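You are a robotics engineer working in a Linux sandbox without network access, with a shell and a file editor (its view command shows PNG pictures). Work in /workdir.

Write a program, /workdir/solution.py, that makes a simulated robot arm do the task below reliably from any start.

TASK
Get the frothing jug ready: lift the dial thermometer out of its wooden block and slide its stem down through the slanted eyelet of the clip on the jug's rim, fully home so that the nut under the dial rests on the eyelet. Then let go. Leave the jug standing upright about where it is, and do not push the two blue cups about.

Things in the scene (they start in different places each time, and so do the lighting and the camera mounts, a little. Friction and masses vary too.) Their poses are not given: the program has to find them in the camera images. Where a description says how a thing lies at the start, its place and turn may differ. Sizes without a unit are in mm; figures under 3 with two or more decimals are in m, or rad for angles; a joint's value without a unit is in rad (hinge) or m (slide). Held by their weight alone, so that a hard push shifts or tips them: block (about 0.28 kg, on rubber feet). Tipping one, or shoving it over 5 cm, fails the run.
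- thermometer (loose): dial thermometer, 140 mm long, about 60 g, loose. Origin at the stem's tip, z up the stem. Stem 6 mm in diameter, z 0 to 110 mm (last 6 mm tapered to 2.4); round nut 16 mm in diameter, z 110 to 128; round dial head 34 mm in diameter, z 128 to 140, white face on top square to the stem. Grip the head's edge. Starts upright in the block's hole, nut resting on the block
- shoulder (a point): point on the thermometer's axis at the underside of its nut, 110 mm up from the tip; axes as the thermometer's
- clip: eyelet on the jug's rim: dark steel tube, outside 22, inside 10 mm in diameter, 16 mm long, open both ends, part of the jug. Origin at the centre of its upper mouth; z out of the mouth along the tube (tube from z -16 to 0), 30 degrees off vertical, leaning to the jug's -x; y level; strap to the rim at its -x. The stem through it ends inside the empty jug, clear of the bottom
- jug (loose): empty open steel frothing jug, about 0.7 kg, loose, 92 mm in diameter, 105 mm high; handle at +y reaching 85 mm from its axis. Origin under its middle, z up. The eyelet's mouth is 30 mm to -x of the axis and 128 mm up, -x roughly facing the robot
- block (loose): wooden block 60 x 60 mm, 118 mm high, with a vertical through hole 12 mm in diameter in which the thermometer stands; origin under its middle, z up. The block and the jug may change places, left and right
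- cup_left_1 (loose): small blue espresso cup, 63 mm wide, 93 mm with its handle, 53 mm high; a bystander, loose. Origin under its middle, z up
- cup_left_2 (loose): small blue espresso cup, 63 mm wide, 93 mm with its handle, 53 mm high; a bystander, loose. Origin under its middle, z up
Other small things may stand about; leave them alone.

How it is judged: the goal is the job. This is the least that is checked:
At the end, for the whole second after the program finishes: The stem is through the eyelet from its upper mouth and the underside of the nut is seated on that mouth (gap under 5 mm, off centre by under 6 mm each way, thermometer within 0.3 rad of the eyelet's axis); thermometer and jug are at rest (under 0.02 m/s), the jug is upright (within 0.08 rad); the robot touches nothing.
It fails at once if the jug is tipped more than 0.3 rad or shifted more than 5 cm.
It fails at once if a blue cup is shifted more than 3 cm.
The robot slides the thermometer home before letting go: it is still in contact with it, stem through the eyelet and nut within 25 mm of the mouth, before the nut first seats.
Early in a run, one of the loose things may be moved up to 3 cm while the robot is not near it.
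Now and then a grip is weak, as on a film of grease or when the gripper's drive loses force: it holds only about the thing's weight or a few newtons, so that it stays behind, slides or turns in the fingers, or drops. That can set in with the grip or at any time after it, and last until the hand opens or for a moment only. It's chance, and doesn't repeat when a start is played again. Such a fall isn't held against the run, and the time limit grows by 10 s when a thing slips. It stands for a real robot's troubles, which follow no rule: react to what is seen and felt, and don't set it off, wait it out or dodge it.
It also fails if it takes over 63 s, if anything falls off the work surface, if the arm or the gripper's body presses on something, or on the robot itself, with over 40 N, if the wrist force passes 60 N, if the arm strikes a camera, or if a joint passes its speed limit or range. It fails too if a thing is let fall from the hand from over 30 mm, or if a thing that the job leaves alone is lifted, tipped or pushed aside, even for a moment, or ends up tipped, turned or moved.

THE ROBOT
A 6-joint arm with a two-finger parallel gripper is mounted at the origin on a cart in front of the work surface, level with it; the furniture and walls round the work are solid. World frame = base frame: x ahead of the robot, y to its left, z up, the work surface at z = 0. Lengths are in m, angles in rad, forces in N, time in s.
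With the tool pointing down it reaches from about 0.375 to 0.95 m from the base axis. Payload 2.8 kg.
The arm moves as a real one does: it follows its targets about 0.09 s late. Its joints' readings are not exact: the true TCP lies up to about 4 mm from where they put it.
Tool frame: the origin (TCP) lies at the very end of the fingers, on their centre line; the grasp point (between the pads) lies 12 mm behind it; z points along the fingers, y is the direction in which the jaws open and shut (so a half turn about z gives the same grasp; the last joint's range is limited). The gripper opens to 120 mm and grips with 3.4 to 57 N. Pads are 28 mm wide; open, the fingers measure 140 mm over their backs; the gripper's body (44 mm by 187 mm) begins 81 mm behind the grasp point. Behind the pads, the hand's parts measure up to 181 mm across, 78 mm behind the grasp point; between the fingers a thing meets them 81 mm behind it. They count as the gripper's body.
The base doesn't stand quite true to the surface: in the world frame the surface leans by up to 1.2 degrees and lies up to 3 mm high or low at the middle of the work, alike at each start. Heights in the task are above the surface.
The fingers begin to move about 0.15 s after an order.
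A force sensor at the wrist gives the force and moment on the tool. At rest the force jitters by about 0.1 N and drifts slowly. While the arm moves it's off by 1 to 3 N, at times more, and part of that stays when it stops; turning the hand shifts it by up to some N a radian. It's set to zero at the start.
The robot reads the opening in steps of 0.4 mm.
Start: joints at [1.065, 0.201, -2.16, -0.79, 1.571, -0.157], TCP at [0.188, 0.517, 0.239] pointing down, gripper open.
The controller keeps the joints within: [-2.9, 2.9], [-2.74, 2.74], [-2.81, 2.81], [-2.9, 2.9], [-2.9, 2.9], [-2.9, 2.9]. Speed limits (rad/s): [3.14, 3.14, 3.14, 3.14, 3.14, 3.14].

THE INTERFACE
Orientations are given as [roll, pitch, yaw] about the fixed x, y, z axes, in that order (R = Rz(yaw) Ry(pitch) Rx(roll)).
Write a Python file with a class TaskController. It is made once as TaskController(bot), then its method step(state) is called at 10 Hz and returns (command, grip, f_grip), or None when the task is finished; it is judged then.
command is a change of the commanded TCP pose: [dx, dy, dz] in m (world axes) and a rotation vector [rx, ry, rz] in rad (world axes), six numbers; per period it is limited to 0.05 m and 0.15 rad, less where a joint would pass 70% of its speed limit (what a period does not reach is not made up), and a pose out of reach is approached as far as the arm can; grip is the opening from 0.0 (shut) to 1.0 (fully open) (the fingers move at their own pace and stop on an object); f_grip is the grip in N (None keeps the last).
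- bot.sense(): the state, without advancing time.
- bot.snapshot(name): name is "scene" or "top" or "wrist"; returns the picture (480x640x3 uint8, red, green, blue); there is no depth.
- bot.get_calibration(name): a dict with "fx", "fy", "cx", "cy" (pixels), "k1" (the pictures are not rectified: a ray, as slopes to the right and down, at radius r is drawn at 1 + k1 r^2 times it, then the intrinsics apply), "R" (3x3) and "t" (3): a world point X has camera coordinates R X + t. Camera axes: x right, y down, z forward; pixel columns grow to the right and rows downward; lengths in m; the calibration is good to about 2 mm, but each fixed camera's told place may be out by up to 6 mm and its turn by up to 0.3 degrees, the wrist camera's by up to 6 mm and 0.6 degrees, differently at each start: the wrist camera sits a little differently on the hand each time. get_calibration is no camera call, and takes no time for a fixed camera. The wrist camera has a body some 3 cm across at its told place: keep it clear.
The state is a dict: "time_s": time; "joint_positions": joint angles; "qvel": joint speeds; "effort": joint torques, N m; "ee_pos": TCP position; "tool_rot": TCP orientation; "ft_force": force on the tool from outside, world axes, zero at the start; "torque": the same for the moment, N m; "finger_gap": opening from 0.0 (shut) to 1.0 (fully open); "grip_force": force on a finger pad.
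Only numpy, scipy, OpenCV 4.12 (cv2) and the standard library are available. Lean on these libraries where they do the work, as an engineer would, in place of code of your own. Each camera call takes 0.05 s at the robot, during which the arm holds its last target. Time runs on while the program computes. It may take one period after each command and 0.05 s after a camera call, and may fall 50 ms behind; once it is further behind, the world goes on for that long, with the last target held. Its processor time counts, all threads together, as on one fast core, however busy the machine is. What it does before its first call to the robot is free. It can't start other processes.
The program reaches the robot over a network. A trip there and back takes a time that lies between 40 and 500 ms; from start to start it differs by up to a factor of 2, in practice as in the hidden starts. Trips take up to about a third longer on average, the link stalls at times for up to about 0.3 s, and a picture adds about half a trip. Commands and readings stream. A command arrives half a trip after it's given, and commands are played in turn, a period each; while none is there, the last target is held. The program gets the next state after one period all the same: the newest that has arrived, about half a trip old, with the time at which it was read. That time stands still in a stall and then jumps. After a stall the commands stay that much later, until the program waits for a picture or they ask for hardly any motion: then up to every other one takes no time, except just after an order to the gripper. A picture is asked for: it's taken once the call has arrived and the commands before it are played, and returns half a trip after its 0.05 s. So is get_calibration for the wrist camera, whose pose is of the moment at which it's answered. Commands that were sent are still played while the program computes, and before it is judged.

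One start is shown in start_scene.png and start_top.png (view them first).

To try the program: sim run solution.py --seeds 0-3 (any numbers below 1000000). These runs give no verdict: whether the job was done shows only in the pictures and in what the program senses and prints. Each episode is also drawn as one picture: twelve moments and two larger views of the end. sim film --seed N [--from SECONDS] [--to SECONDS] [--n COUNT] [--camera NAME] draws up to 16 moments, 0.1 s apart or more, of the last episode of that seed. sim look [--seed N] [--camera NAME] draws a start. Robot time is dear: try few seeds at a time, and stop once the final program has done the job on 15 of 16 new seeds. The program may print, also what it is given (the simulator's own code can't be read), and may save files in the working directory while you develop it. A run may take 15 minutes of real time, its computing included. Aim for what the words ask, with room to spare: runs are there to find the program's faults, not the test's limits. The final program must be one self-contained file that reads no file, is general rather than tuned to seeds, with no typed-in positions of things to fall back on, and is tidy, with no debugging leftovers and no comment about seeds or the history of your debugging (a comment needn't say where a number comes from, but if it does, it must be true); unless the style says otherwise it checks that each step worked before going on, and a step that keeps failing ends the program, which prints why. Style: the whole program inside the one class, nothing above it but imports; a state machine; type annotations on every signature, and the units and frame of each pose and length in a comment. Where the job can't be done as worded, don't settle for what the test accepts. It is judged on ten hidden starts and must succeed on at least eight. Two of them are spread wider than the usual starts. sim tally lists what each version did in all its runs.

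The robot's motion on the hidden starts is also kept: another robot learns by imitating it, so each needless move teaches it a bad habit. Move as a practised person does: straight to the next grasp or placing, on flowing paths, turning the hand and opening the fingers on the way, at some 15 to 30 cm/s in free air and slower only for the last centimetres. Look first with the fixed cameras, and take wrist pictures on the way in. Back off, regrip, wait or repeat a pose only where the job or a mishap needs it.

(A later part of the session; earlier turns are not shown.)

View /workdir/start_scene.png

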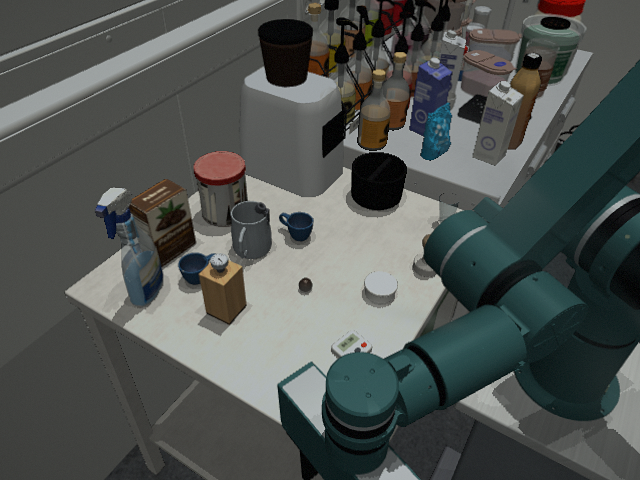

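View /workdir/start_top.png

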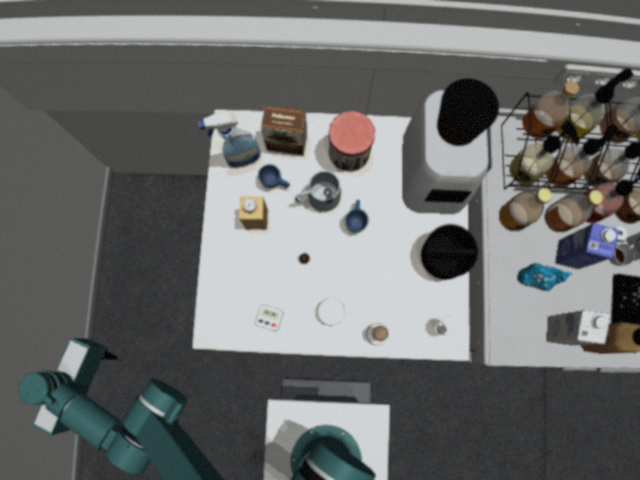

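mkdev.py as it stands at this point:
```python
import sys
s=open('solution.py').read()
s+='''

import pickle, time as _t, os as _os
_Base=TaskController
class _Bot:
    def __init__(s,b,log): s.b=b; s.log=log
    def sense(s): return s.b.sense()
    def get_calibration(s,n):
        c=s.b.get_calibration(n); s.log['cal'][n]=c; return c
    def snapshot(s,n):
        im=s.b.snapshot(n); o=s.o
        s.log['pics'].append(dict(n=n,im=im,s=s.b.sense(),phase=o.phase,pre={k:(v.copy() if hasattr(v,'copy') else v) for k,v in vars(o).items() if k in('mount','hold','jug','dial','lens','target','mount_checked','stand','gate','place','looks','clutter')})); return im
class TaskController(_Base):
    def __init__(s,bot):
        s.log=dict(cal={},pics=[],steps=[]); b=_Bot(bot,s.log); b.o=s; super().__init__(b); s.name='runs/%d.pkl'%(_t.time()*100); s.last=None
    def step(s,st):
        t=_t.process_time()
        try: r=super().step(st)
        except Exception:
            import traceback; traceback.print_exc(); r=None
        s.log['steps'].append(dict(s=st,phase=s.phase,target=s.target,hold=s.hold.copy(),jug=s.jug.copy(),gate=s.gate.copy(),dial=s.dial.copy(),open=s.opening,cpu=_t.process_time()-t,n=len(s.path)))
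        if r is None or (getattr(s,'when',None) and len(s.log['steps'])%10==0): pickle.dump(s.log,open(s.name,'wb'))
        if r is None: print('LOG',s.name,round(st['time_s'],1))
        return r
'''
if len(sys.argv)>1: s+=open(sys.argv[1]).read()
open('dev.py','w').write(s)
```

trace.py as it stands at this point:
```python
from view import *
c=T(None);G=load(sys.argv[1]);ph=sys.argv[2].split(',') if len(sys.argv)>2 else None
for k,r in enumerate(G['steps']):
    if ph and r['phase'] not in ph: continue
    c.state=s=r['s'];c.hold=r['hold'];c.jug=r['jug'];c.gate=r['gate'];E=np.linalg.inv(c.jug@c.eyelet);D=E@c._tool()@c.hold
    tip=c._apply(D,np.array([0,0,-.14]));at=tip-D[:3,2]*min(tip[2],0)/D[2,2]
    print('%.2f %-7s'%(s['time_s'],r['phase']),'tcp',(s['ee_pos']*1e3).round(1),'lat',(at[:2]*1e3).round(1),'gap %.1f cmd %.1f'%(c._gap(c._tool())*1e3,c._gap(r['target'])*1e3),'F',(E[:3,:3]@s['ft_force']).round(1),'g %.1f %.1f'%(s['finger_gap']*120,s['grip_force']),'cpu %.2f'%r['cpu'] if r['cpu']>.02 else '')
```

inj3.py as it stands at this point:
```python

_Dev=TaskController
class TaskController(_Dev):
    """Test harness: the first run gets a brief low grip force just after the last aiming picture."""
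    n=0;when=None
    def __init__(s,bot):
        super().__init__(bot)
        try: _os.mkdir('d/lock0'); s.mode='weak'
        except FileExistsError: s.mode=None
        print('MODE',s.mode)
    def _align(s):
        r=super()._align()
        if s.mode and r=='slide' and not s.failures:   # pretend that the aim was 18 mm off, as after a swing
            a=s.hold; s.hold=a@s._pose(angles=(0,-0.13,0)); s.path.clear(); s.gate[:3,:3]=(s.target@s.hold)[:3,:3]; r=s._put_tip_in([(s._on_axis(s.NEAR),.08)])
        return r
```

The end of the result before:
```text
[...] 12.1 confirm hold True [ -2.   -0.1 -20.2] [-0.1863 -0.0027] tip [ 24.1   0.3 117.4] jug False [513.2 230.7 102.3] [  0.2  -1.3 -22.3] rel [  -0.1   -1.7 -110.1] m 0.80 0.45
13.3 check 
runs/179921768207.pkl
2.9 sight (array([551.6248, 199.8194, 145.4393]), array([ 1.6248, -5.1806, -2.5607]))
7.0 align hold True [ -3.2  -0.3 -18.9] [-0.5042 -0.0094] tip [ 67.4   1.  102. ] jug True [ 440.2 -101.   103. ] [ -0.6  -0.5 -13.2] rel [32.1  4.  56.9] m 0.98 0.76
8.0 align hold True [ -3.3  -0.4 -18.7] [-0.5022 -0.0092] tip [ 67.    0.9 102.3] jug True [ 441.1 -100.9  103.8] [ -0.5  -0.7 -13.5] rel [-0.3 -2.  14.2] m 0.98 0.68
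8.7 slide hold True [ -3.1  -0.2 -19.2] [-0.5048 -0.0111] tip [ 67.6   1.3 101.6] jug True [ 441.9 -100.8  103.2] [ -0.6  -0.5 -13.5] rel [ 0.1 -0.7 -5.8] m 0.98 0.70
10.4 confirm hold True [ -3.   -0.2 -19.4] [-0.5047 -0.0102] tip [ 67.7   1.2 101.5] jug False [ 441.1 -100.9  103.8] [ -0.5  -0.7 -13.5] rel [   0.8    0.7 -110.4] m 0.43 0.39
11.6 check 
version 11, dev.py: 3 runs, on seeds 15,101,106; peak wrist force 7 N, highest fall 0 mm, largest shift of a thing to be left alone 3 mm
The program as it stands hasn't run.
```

```bash
cd /workdir && sed -i "s/and not s.failures:/and not s.n:/; s/a=s.hold; s.hold=a/s.n=1; a=s.hold; s.hold=a/" inj3.py && mv runs/* old/; rm -rf d/lock*; python3 mkdev.py inj3.py && sim run dev.py --seeds 101 && python3 summ.py runs/* && python3 view.py runs/*; sim tally | tail -2; python3 trace.py runs/* slide seat | head -40
```

```text
seed 101: ran (16.45 s, 0.25 s of it while the program computed)
  peaks (forces smoothed over 0.04 s; joint_speed as a share of its limit): {'wrist_N': 5.74, 'joint_speed': 0.34}
  printed:
    MODE weak
    9.5 s: the stem did not go in.
    The thermometer rests in the eyelet.
    LOG runs/179921777406.pkl 15.0
seed 101 drawn, picture: /workdir/pics/film_40_101.png
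1 run
77406.pkl T 15.0 pics SuSuSiAlAlSlAlAlSlCoCh lift [-2.2  0.3] entry 2.4 run 4.6 Fway 2.6 endgap -0.3 Fseat 6.0 mingrip 15.0 elbow -2.39 | shoulder [-0.2 -0.8  2.2] tilt 0.02 jugmove 1.3
runs/179921777406.pkl
3.8 sight (array([481.7282, -76.4923, 146.655 ]), array([-0.7718, -3.9923, -1.345 ]))
7.4 align hold True [ -2.3  -0.6 -19.8] [-0.2702 -0.0136] tip [ 35.5   1.3 115. ] jug True [582.8 110.7 103.8] [ -0.2  -1.3 -31.1] rel [-0.1 -3.1 56.8] m 0.93 0.95
8.5 align hold True [ -2.4  -0.6 -19.5] [-0.2694 -0.0129] tip [ 35.3   1.2 115.3] jug True [582.5 110.6 103.8] [ -0.1  -1.1 -31. ] rel [ 0.7  1.6 13.9] m 0.96 0.87
9.5 slide hold True [ -2.2  -0.6 -19.8] [-0.2649 -0.0101] tip [ 34.9   0.8 115.2] jug True [583.3 110.4 103.5] [ -0.2  -1.2 -31. ] rel [-20.2  -0.6  -7.3] m 0.95 0.89
10.4 align hold True [ -2.2  -0.6 -20. ] [-0.2723 -0.0143] tip [ 35.9   1.4 114.7] jug True [583.  110.9 104.6] [ -0.2  -1.3 -30.9] rel [-21.2   1.   32.5] m 0.93 0.95
11.5 align hold True [ -2.4  -0.6 -19.6] [-0.2693 -0.0129] tip [ 35.3   1.2 115.2] jug True [582.9 111.2 104.1] [ -0.   -1.1 -31.1] rel [ 0.9  1.  14.4] m 0.95 0.86
12.2 slide hold True [ -2.3  -0.6 -19.7] [-0.2724 -0.0124] tip [ 35.8   1.1 115. ] jug True [583.1 110.3 102.8] [ -0.1  -1.  -31. ] rel [ 0.7  0.5 -5.7] m 0.97 0.87
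14.0 confirm hold True [ -2.2  -0.6 -19.9] [-0.2717 -0.0164] tip [ 35.8   1.7 114.8] jug False [582.9 111.2 104.1] [ -0.   -1.1 -31.1] rel [   0.4   -3.1 -110.1] m 0.48 0.25
15.1 check 
version 12, dev.py: 1 runs, on seeds 101; peak wrist force 6 N, highest fall 0 mm, largest shift of a thing to be left alone 2 mm
The program as it stands hasn't run.
8.30 slide   tcp [498.8 167.5 240.9] lat [19.   1.7] gap 122.9 cmd 122.7 F [ 2.   0.4 -1.3] g 33.3 15.0 cpu 0.13
8.56 slide   tcp [498.4 166.7 240.4] lat [18.6  0.7] gap 122.4 cmd 123.3 F [ 2.   0.4 -1. ] g 33.3 15.0 
8.66 slide   tcp [497.6 166.5 239.9] lat [17.9  0.2] gap 122.4 cmd 123.7 F [ 2.1  0.5 -1.3] g 33.3 15.0 
8.76 slide   tcp [494.5 167.3 237.3] lat [14.  -0.8] gap 122.2 cmd 119.9 F [ 3.2  0.4 -0.5] g 33.3 15.0 
8.86 slide   tcp [488.9 170.7 232.6] lat [ 5.6 -0.8] gap 122.5 cmd 115.6 F [ 2.   0.3 -1.8] g 33.3 15.0 
8.96 slide   tcp [486.2 173.2 228.4] lat [0.3 0.1] gap 121.5 cmd 112.0 F [ 1.6  0.1 -0.9] g 33.3 15.0 
9.06 slide   tcp [487.1 173.1 224.4] lat [-1.   0.5] gap 117.9 cmd 108.7 F [ 2.2  0.2 -1. ] g 33.3 15.0 
9.16 slide   tcp [488.1 173.5 220.8] lat [-2.2  1.4] gap 114.6 cmd 105.4 F [ 1.6  0.6 -1.7] g 33.3 15.0 
9.26 slide   tcp [489.6 172.4 218. ] lat [-2.1  1.4] gap 111.3 cmd 103.0 F [ 2.2 -0.1 -1.1] g 33.3 15.0 
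11.31 slide   tcp [498.1 166.8 240.9] lat [0.3 0.4] gap 124.1 cmd 120.8 F [ 1.5 -0.1 -0.9] g 33.3 15.0 cpu 0.14
11.56 slide   tcp [498.7 167.1 241.5] lat [1.1 1.1] gap 124.5 cmd 116.2 F [ 1.8  0.1 -0.7] g 33.3 15.0 
11.66 slide   tcp [499.8 166.6 240.5] lat [1.7 1.4] gap 123.0 cmd 112.4 F [ 2.2 -0.3 -0.3] g 33.3 15.0 
11.76 slide   tcp [501.5 165.4 236.8] lat [1.5 1.2] gap 118.8 cmd 108.9 F [ 2.2  0.  -0. ] g 33.3 15.0 
11.86 slide   tcp [503.2 164.  232.8] lat [1.2 0.8] gap 114.2 cmd 105.5 F [ 1.5  0.3 -0.3] g 33.3 15.0 
11.96 slide   tcp [505.  163.  229.9] lat [1.5 0.8] gap 110.6 cmd 103.0 F [ 1.6  0.2 -0.5] g 33.3 15.0
```

```bash
cd /workdir && sim run solution.py --seeds 200-207; sim tally | tail -1
```

```text
seed 200: ran (13.32 s, 0.11 s of it while the program computed)
  peaks (forces smoothed over 0.04 s; joint_speed as a share of its limit): {'wrist_N': 6.19, 'joint_speed': 0.3}
  printed:
    The thermometer rests in the eyelet.
seed 201: ran (13.46 s, 0.22 s of it while the program computed)
  peaks (forces smoothed over 0.04 s; joint_speed as a share of its limit): {'wrist_N': 6.29, 'joint_speed': 0.31}
  printed:
    The thermometer rests in the eyelet.
seed 202: ran (12.48 s, 0.23 s of it while the program computed)
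  peaks (forces smoothed over 0.04 s; joint_speed as a share of its limit): {'wrist_N': 5.69, 'joint_speed': 0.31}
  printed:
    The thermometer rests in the eyelet.
seed 203: ran (13.93 s, 0.15 s of it while the program computed)
  peaks (forces smoothed over 0.04 s; joint_speed as a share of its limit): {'wrist_N': 5.48, 'joint_speed': 0.43}
  printed:
    The thermometer rests in the eyelet.
seed 204: ran (13.15 s)
  peaks (forces smoothed over 0.04 s; joint_speed as a share of its limit): {'wrist_N': 6.71, 'joint_speed': 0.23}
  printed:
    The thermometer rests in the eyelet.
seed 205: ran (15.39 s, 0.13 s of it while the program computed)
  peaks (forces smoothed over 0.04 s; joint_speed as a share of its limit): {'wrist_N': 6.51, 'joint_speed': 0.39}
  printed:
    The thermometer rests in the eyelet.
seed 206: ran (12.7 s, 0.19 s of it while the program computed)
  peaks (forces smoothed over 0.04 s; joint_speed as a share of its limit): {'wrist_N': 6.01, 'joint_speed': 0.28}
  printed:
    The thermometer rests in the eyelet.
seed 207: ran (13.45 s, 0.27 s of it while the program computed)
  peaks (forces smoothed over 0.04 s; joint_speed as a share of its limit): {'wrist_N': 7.85, 'joint_speed': 0.34}
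  printed:
    The thermometer rests in the eyelet.
seed 200 drawn, picture: /workdir/pics/film_48_200.png
seed 201 drawn, picture: /workdir/pics/film_48_201.png
seed 202 drawn, picture: /workdir/pics/film_48_202.png
seed 203 drawn, picture: /workdir/pics/film_48_203.png
seed 204 drawn, picture: /workdir/pics/film_48_204.png
seed 205 drawn, picture: /workdir/pics/film_48_205.png
seed 206 drawn, picture: /workdir/pics/film_48_206.png
seed 207 drawn, picture: /workdir/pics/film_48_207.png
8 run
version 13, solution.py as it stands: 8 runs, on seeds 200-207; peak wrist force 8 N, highest fall 0 mm, largest shift of a thing to be left alone 2 mm
```

```bash
cd /workdir && sim run solution.py --seeds 208-215; sim tally | tail -1
python3 - <<'E'
import cv2,numpy as np,glob,os
for name,rng in(('e1',range(200,208)),('e2',range(208,216))):
    t=[]
    for s in rng:
        im=cv2.imread(max(glob.glob(f'pics/film_*_{s}.png'),key=os.path.getmtime))
        a=np.hstack([cv2.resize(im[675:1015,100:440],(450,450),interpolation=cv2.INTER_CUBIC),im[675:,700:1150]]);cv2.putText(a,str(s),(5,440),0,1,(0,0,255),2);t.append(a)
    cv2.imwrite(f'd/{name}.png',np.vstack([np.hstack(t[i:i+2]) for i in range(0,8,2)]))
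E
```

View /workdir/d/e1.png

View /workdir/d/e2.png

```text
seed 208: ran (12.96 s, 0.05 s of it while the program computed)
  peaks (forces smoothed over 0.04 s; joint_speed as a share of its limit): {'wrist_N': 5.91, 'joint_speed': 0.28}
  printed:
    The thermometer rests in the eyelet.
seed 209: ran (13.86 s, 0.06 s of it while the program computed)
  peaks (forces smoothed over 0.04 s; joint_speed as a share of its limit): {'wrist_N': 5.9, 'joint_speed': 0.32}
  printed:
    The thermometer rests in the eyelet.
seed 210: ran (14.1 s, 0.06 s of it while the program computed)
  peaks (forces smoothed over 0.04 s; joint_speed as a share of its limit): {'wrist_N': 6.15, 'joint_speed': 0.33}
  printed:
    The thermometer rests in the eyelet.
seed 211: ran (12.67 s, 0.15 s of it while the program computed)
  peaks (forces smoothed over 0.04 s; joint_speed as a share of its limit): {'wrist_N': 6.09, 'joint_speed': 0.21}
  printed:
    The thermometer rests in the eyelet.
seed 212: ran (14.17 s, 0.05 s of it while the program computed)
  peaks (forces smoothed over 0.04 s; joint_speed as a share of its limit): {'wrist_N': 5.66, 'joint_speed': 0.25}
  printed:
    The thermometer rests in the eyelet.
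seed 213: ran (13.56 s)
  peaks (forces smoothed over 0.04 s; joint_speed as a share of its limit): {'wrist_N': 6.4, 'joint_speed': 0.32}
  printed:
    The thermometer rests in the eyelet.
seed 214: ran (12.75 s, 0.12 s of it while the program computed)
  peaks (forces smoothed over 0.04 s; joint_speed as a share of its limit): {'wrist_N': 5.69, 'joint_speed': 0.25}
  printed:
    The thermometer rests in the eyelet.
seed 215: ran (13.17 s, 0.14 s of it while the program computed)
  peaks (forces smoothed over 0.04 s; joint_speed as a share of its limit): {'wrist_N': 6.09, 'joint_speed': 0.34}
  printed:
    The thermometer rests in the eyelet.
seed 208 drawn, picture: /workdir/pics/film_56_208.png
seed 209 drawn, picture: /workdir/pics/film_56_209.png
seed 210 drawn, picture: /workdir/pics/film_56_210.png
seed 211 drawn, picture: /workdir/pics/film_56_211.png
seed 212 drawn, picture: /workdir/pics/film_56_212.png
seed 213 drawn, picture: /workdir/pics/film_56_213.png
seed 214 drawn, picture: /workdir/pics/film_56_214.png
seed 215 drawn, picture: /workdir/pics/film_56_215.png
8 run
version 13, solution.py as it stands: 16 runs, on seeds 200-215; peak wrist force 8 N, highest fall 0 mm, largest shift of a thing to be left alone 2 mm
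```

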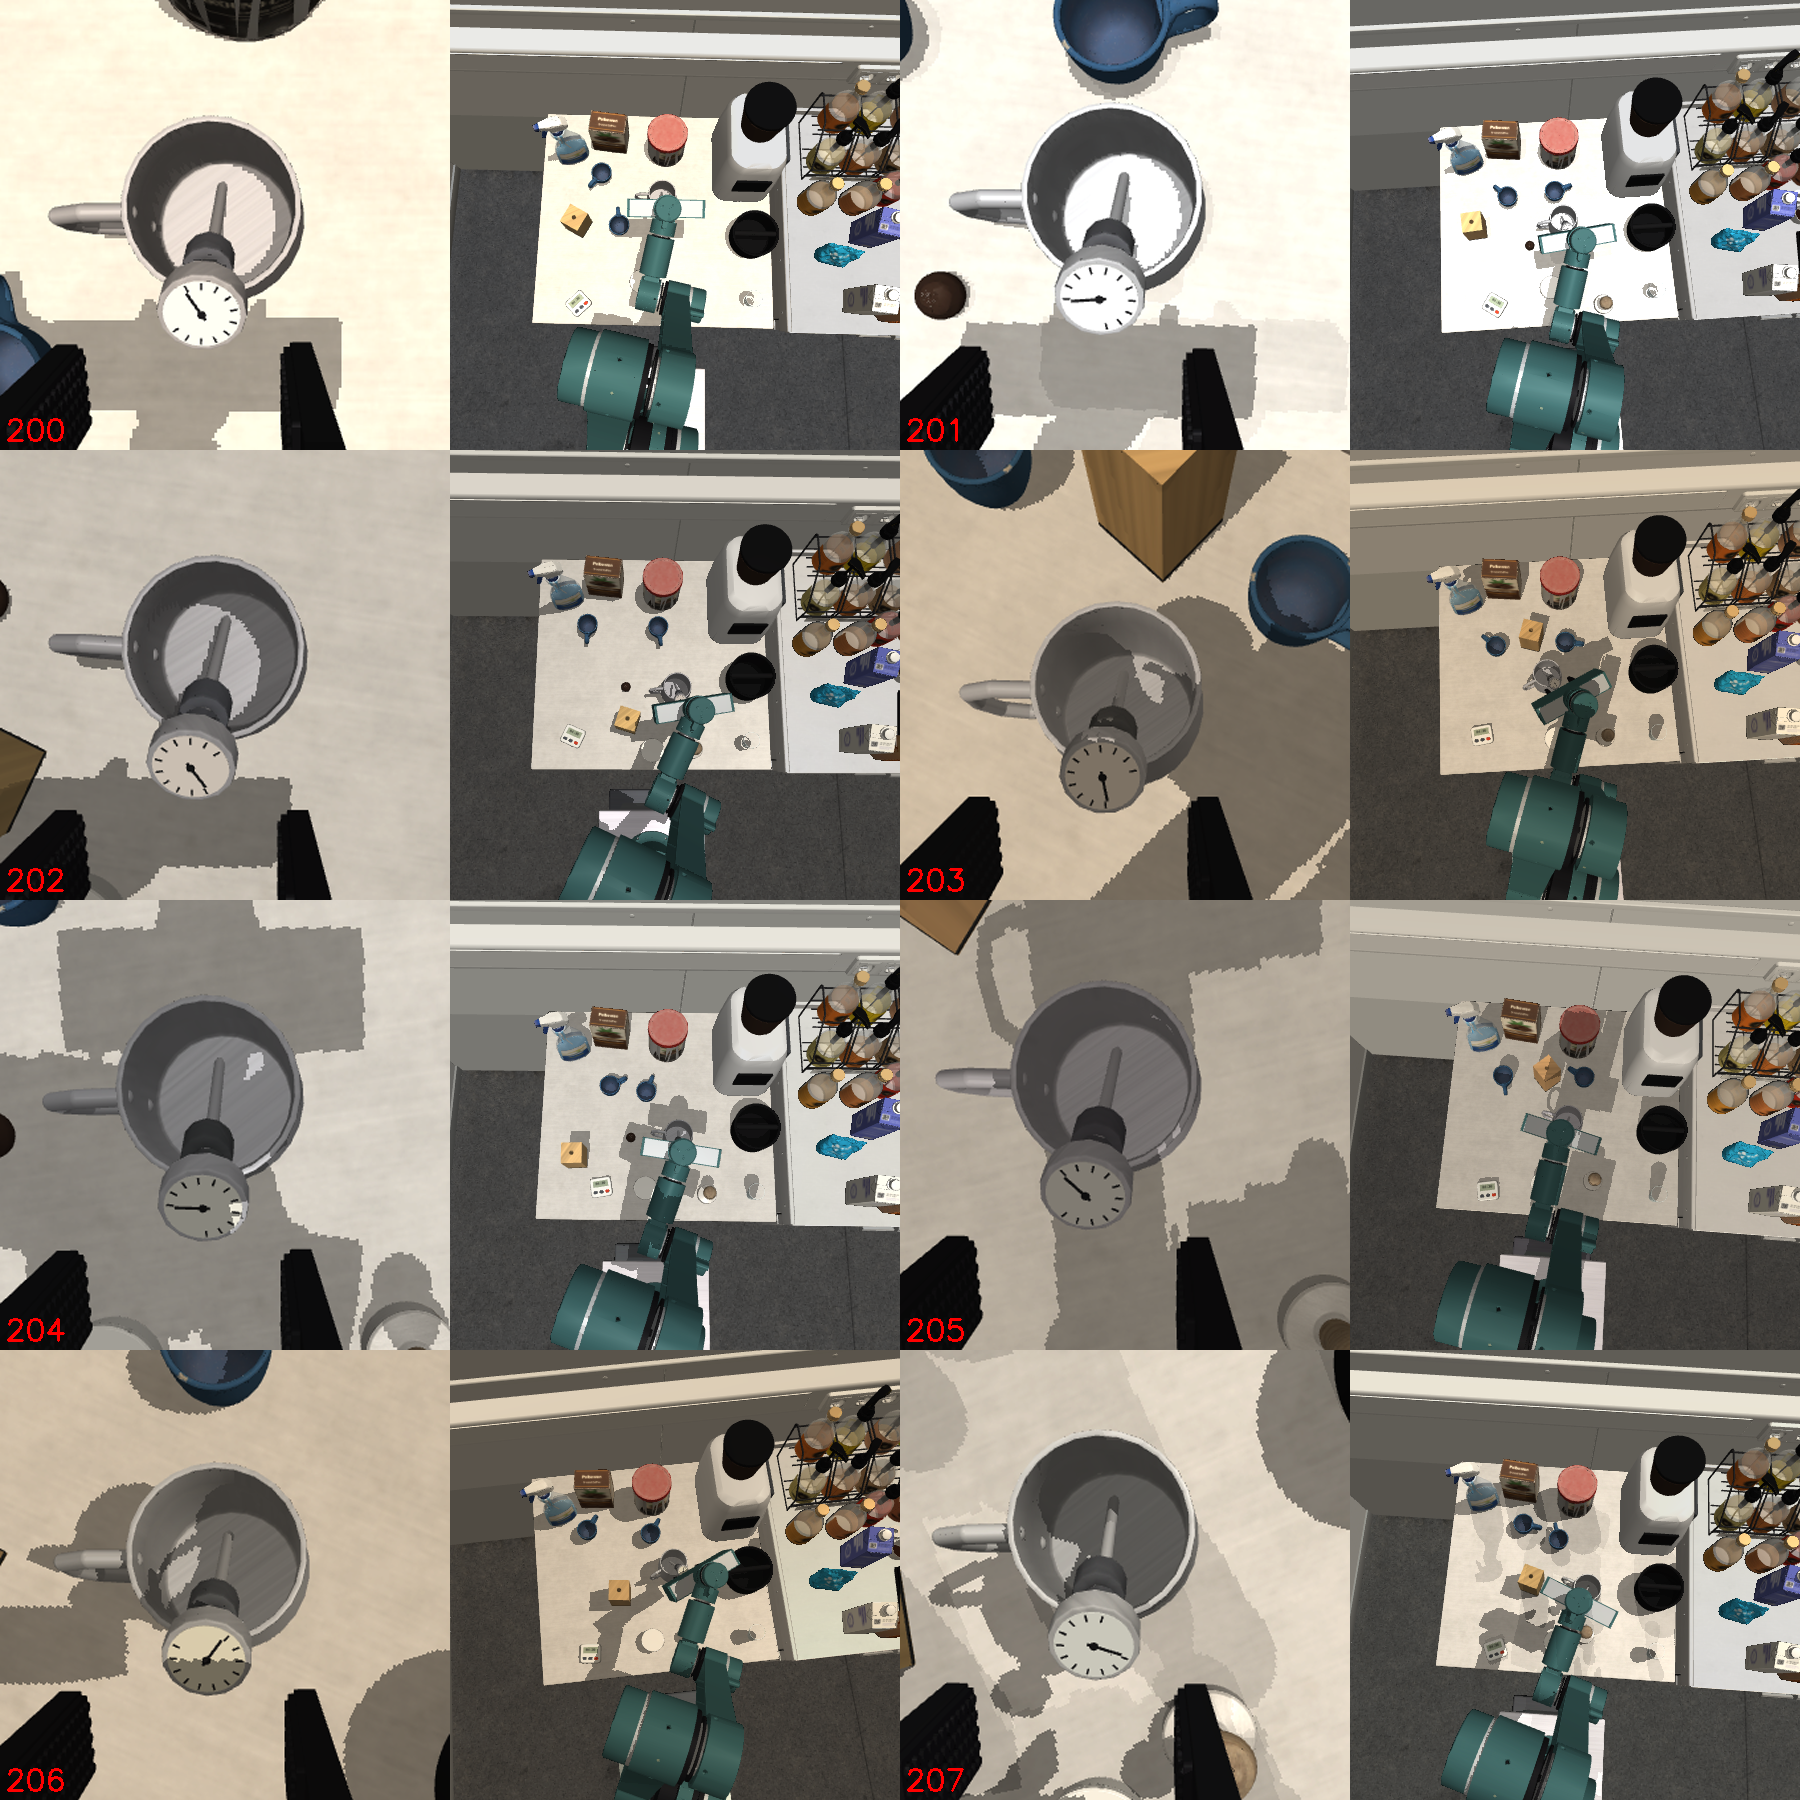

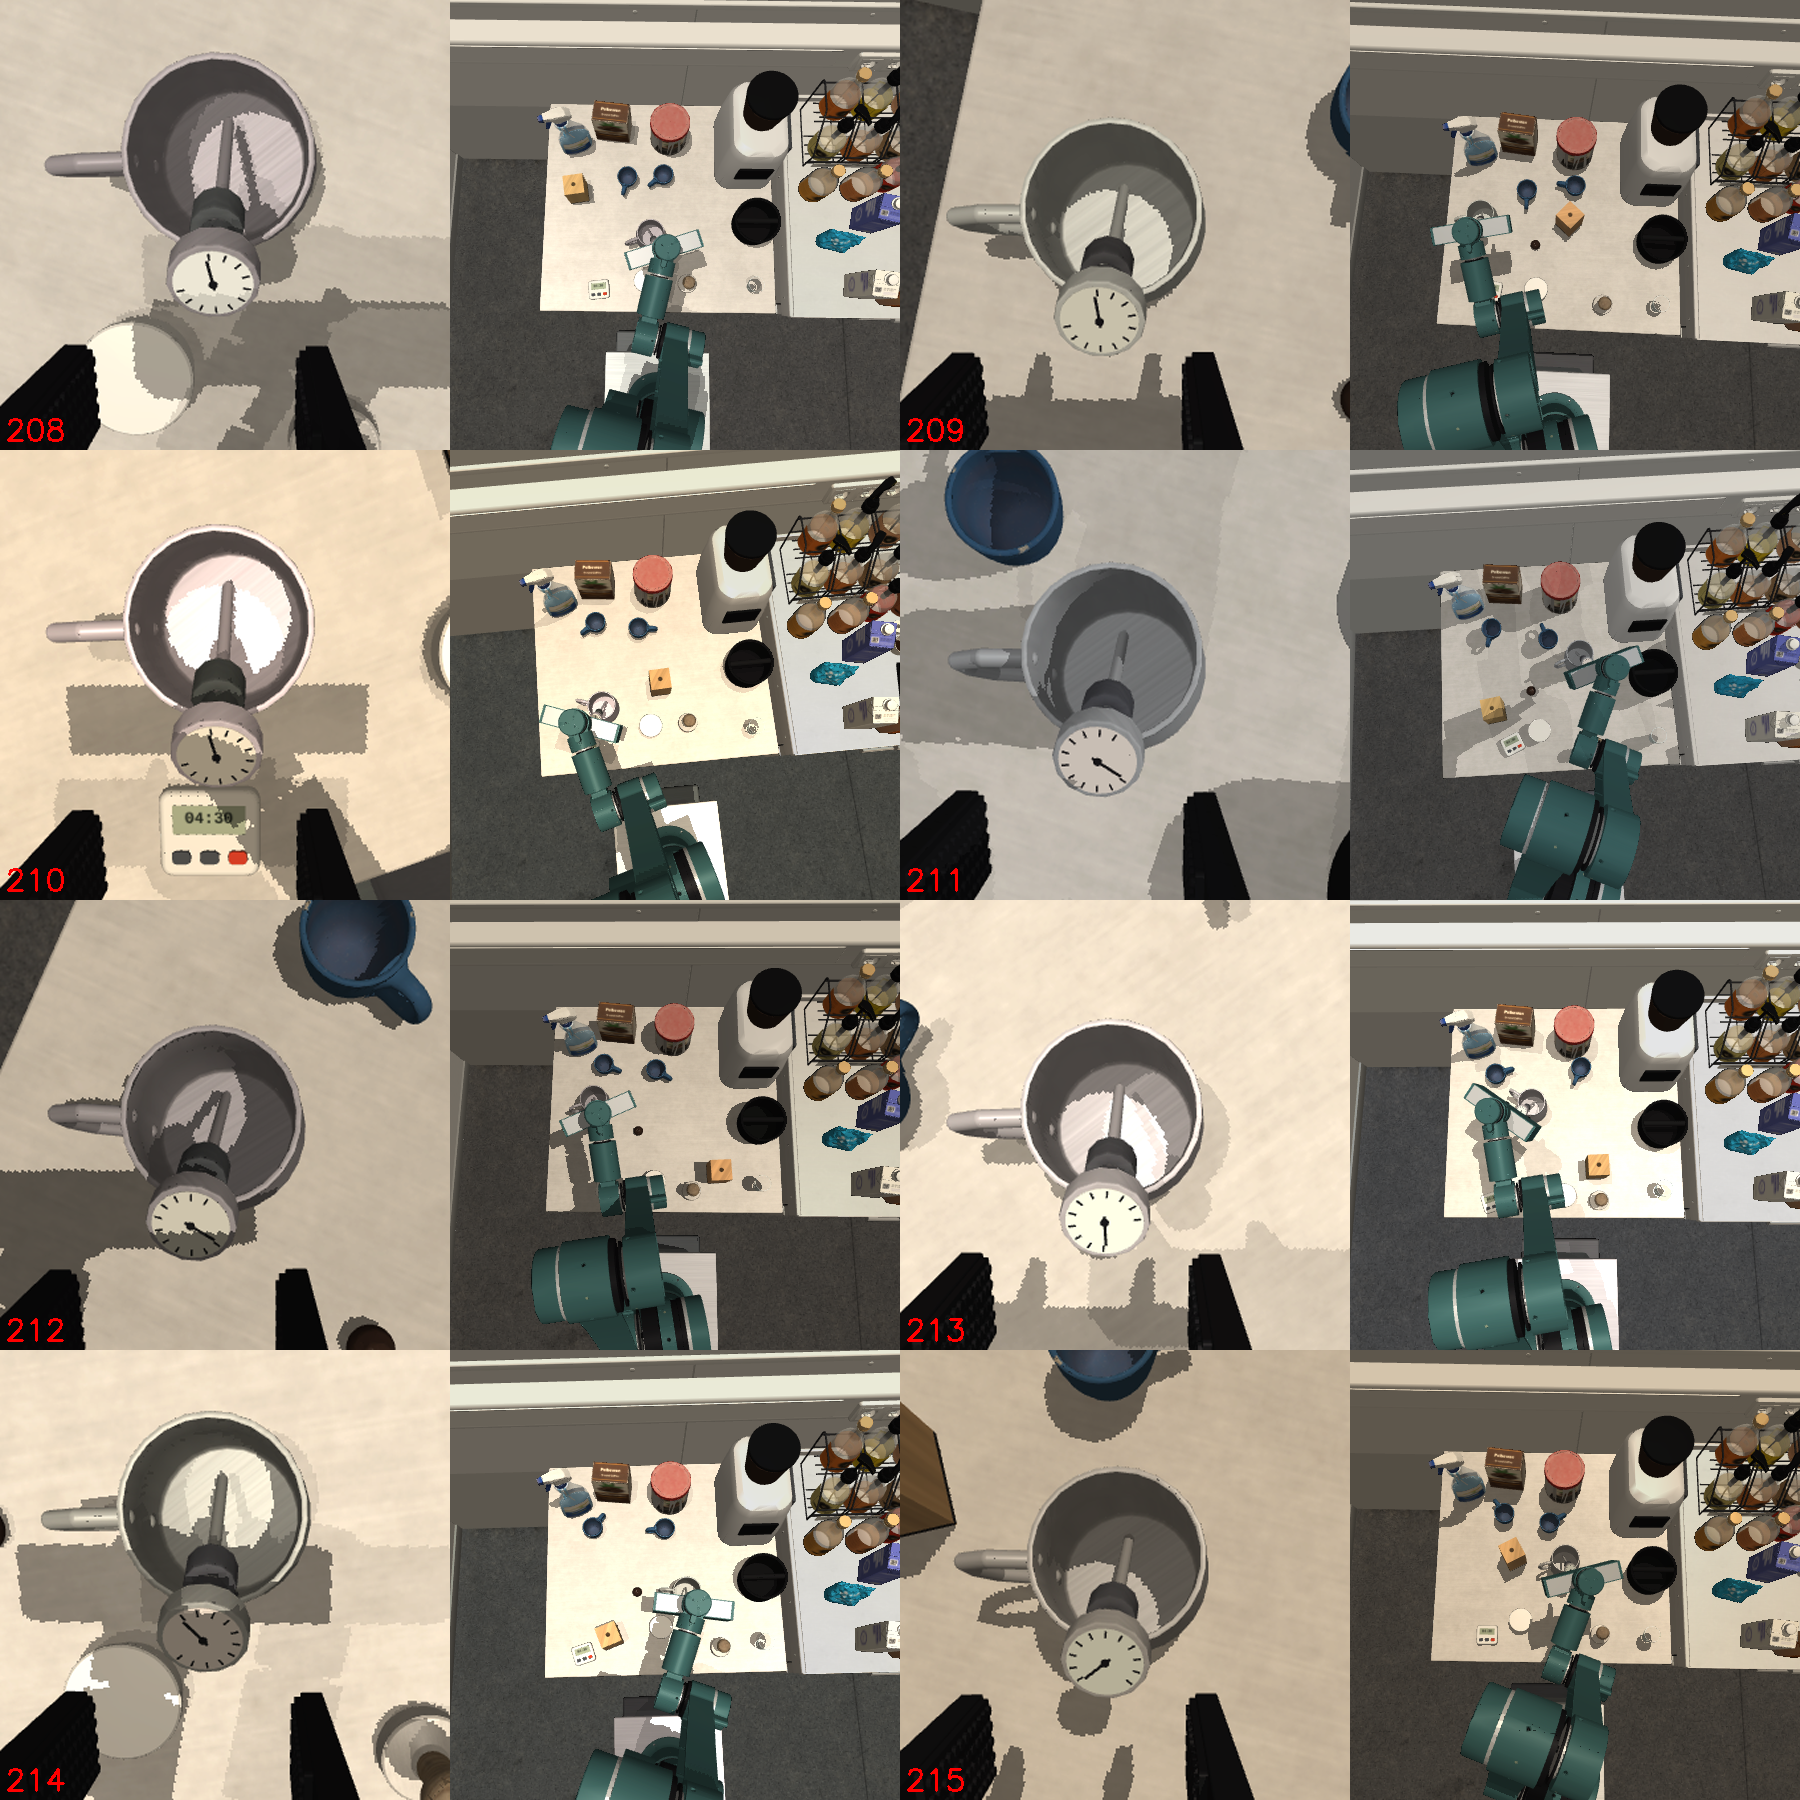

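```bash
cd /workdir && sim tally; grep -nE "seed|debug|TODO|open\(|pickle" solution.py; wc -l solution.py
```

```text
versions 1-1: 1 runs
version 2, ex1.py: 1 runs, on seeds 0; peak wrist force 4 N, highest fall 0 mm, largest shift of a thing to be left alone 0 mm
version 3, dev.py: 4 runs, on seeds 1-4; peak wrist force 23 N, highest fall 0 mm, largest shift of a thing to be left alone 8 mm
version 4, dev.py: 8 runs, on seeds 10-17; peak wrist force 8 N, highest fall 0 mm, largest shift of a thing to be left alone 36 mm
version 5, dev.py: 4 runs, on seeds 20-23; peak wrist force 62 N, highest fall 144 mm, largest shift of a thing to be left alone 62 mm
version 6, dev.py: 6 runs, on seeds 24-29; peak wrist force 13 N, highest fall 1102 mm, largest shift of a thing to be left alone 4 mm
version 7, dev.py: 4 runs, on seeds 30-33; peak wrist force 11 N, highest fall 32 mm, largest shift of a thing to be left alone 18 mm
version 8, dev.py: 1 runs, on seeds 11; peak wrist force 28 N, highest fall 9 mm, largest shift of a thing to be left alone 10 mm
version 9, solution.py: 6 runs, on seeds 100-105; peak wrist force 15 N, highest fall 0 mm, largest shift of a thing to be left alone 31 mm
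version 10, dev.py: 1 runs, on seeds 101; peak wrist force 5 N, highest fall 0 mm, largest shift of a thing to be left alone 3 mm
version 11, dev.py: 3 runs, on seeds 15,101,106; peak wrist force 7 N, highest fall 0 mm, largest shift of a thing to be left alone 3 mm
version 12, dev.py: 1 runs, on seeds 101; peak wrist force 6 N, highest fall 0 mm, largest shift of a thing to be left alone 2 mm
version 13, solution.py as it stands: 16 runs, on seeds 200-215; peak wrist force 8 N, highest fall 0 mm, largest shift of a thing to be left alone 2 mm
1111 solution.py
```

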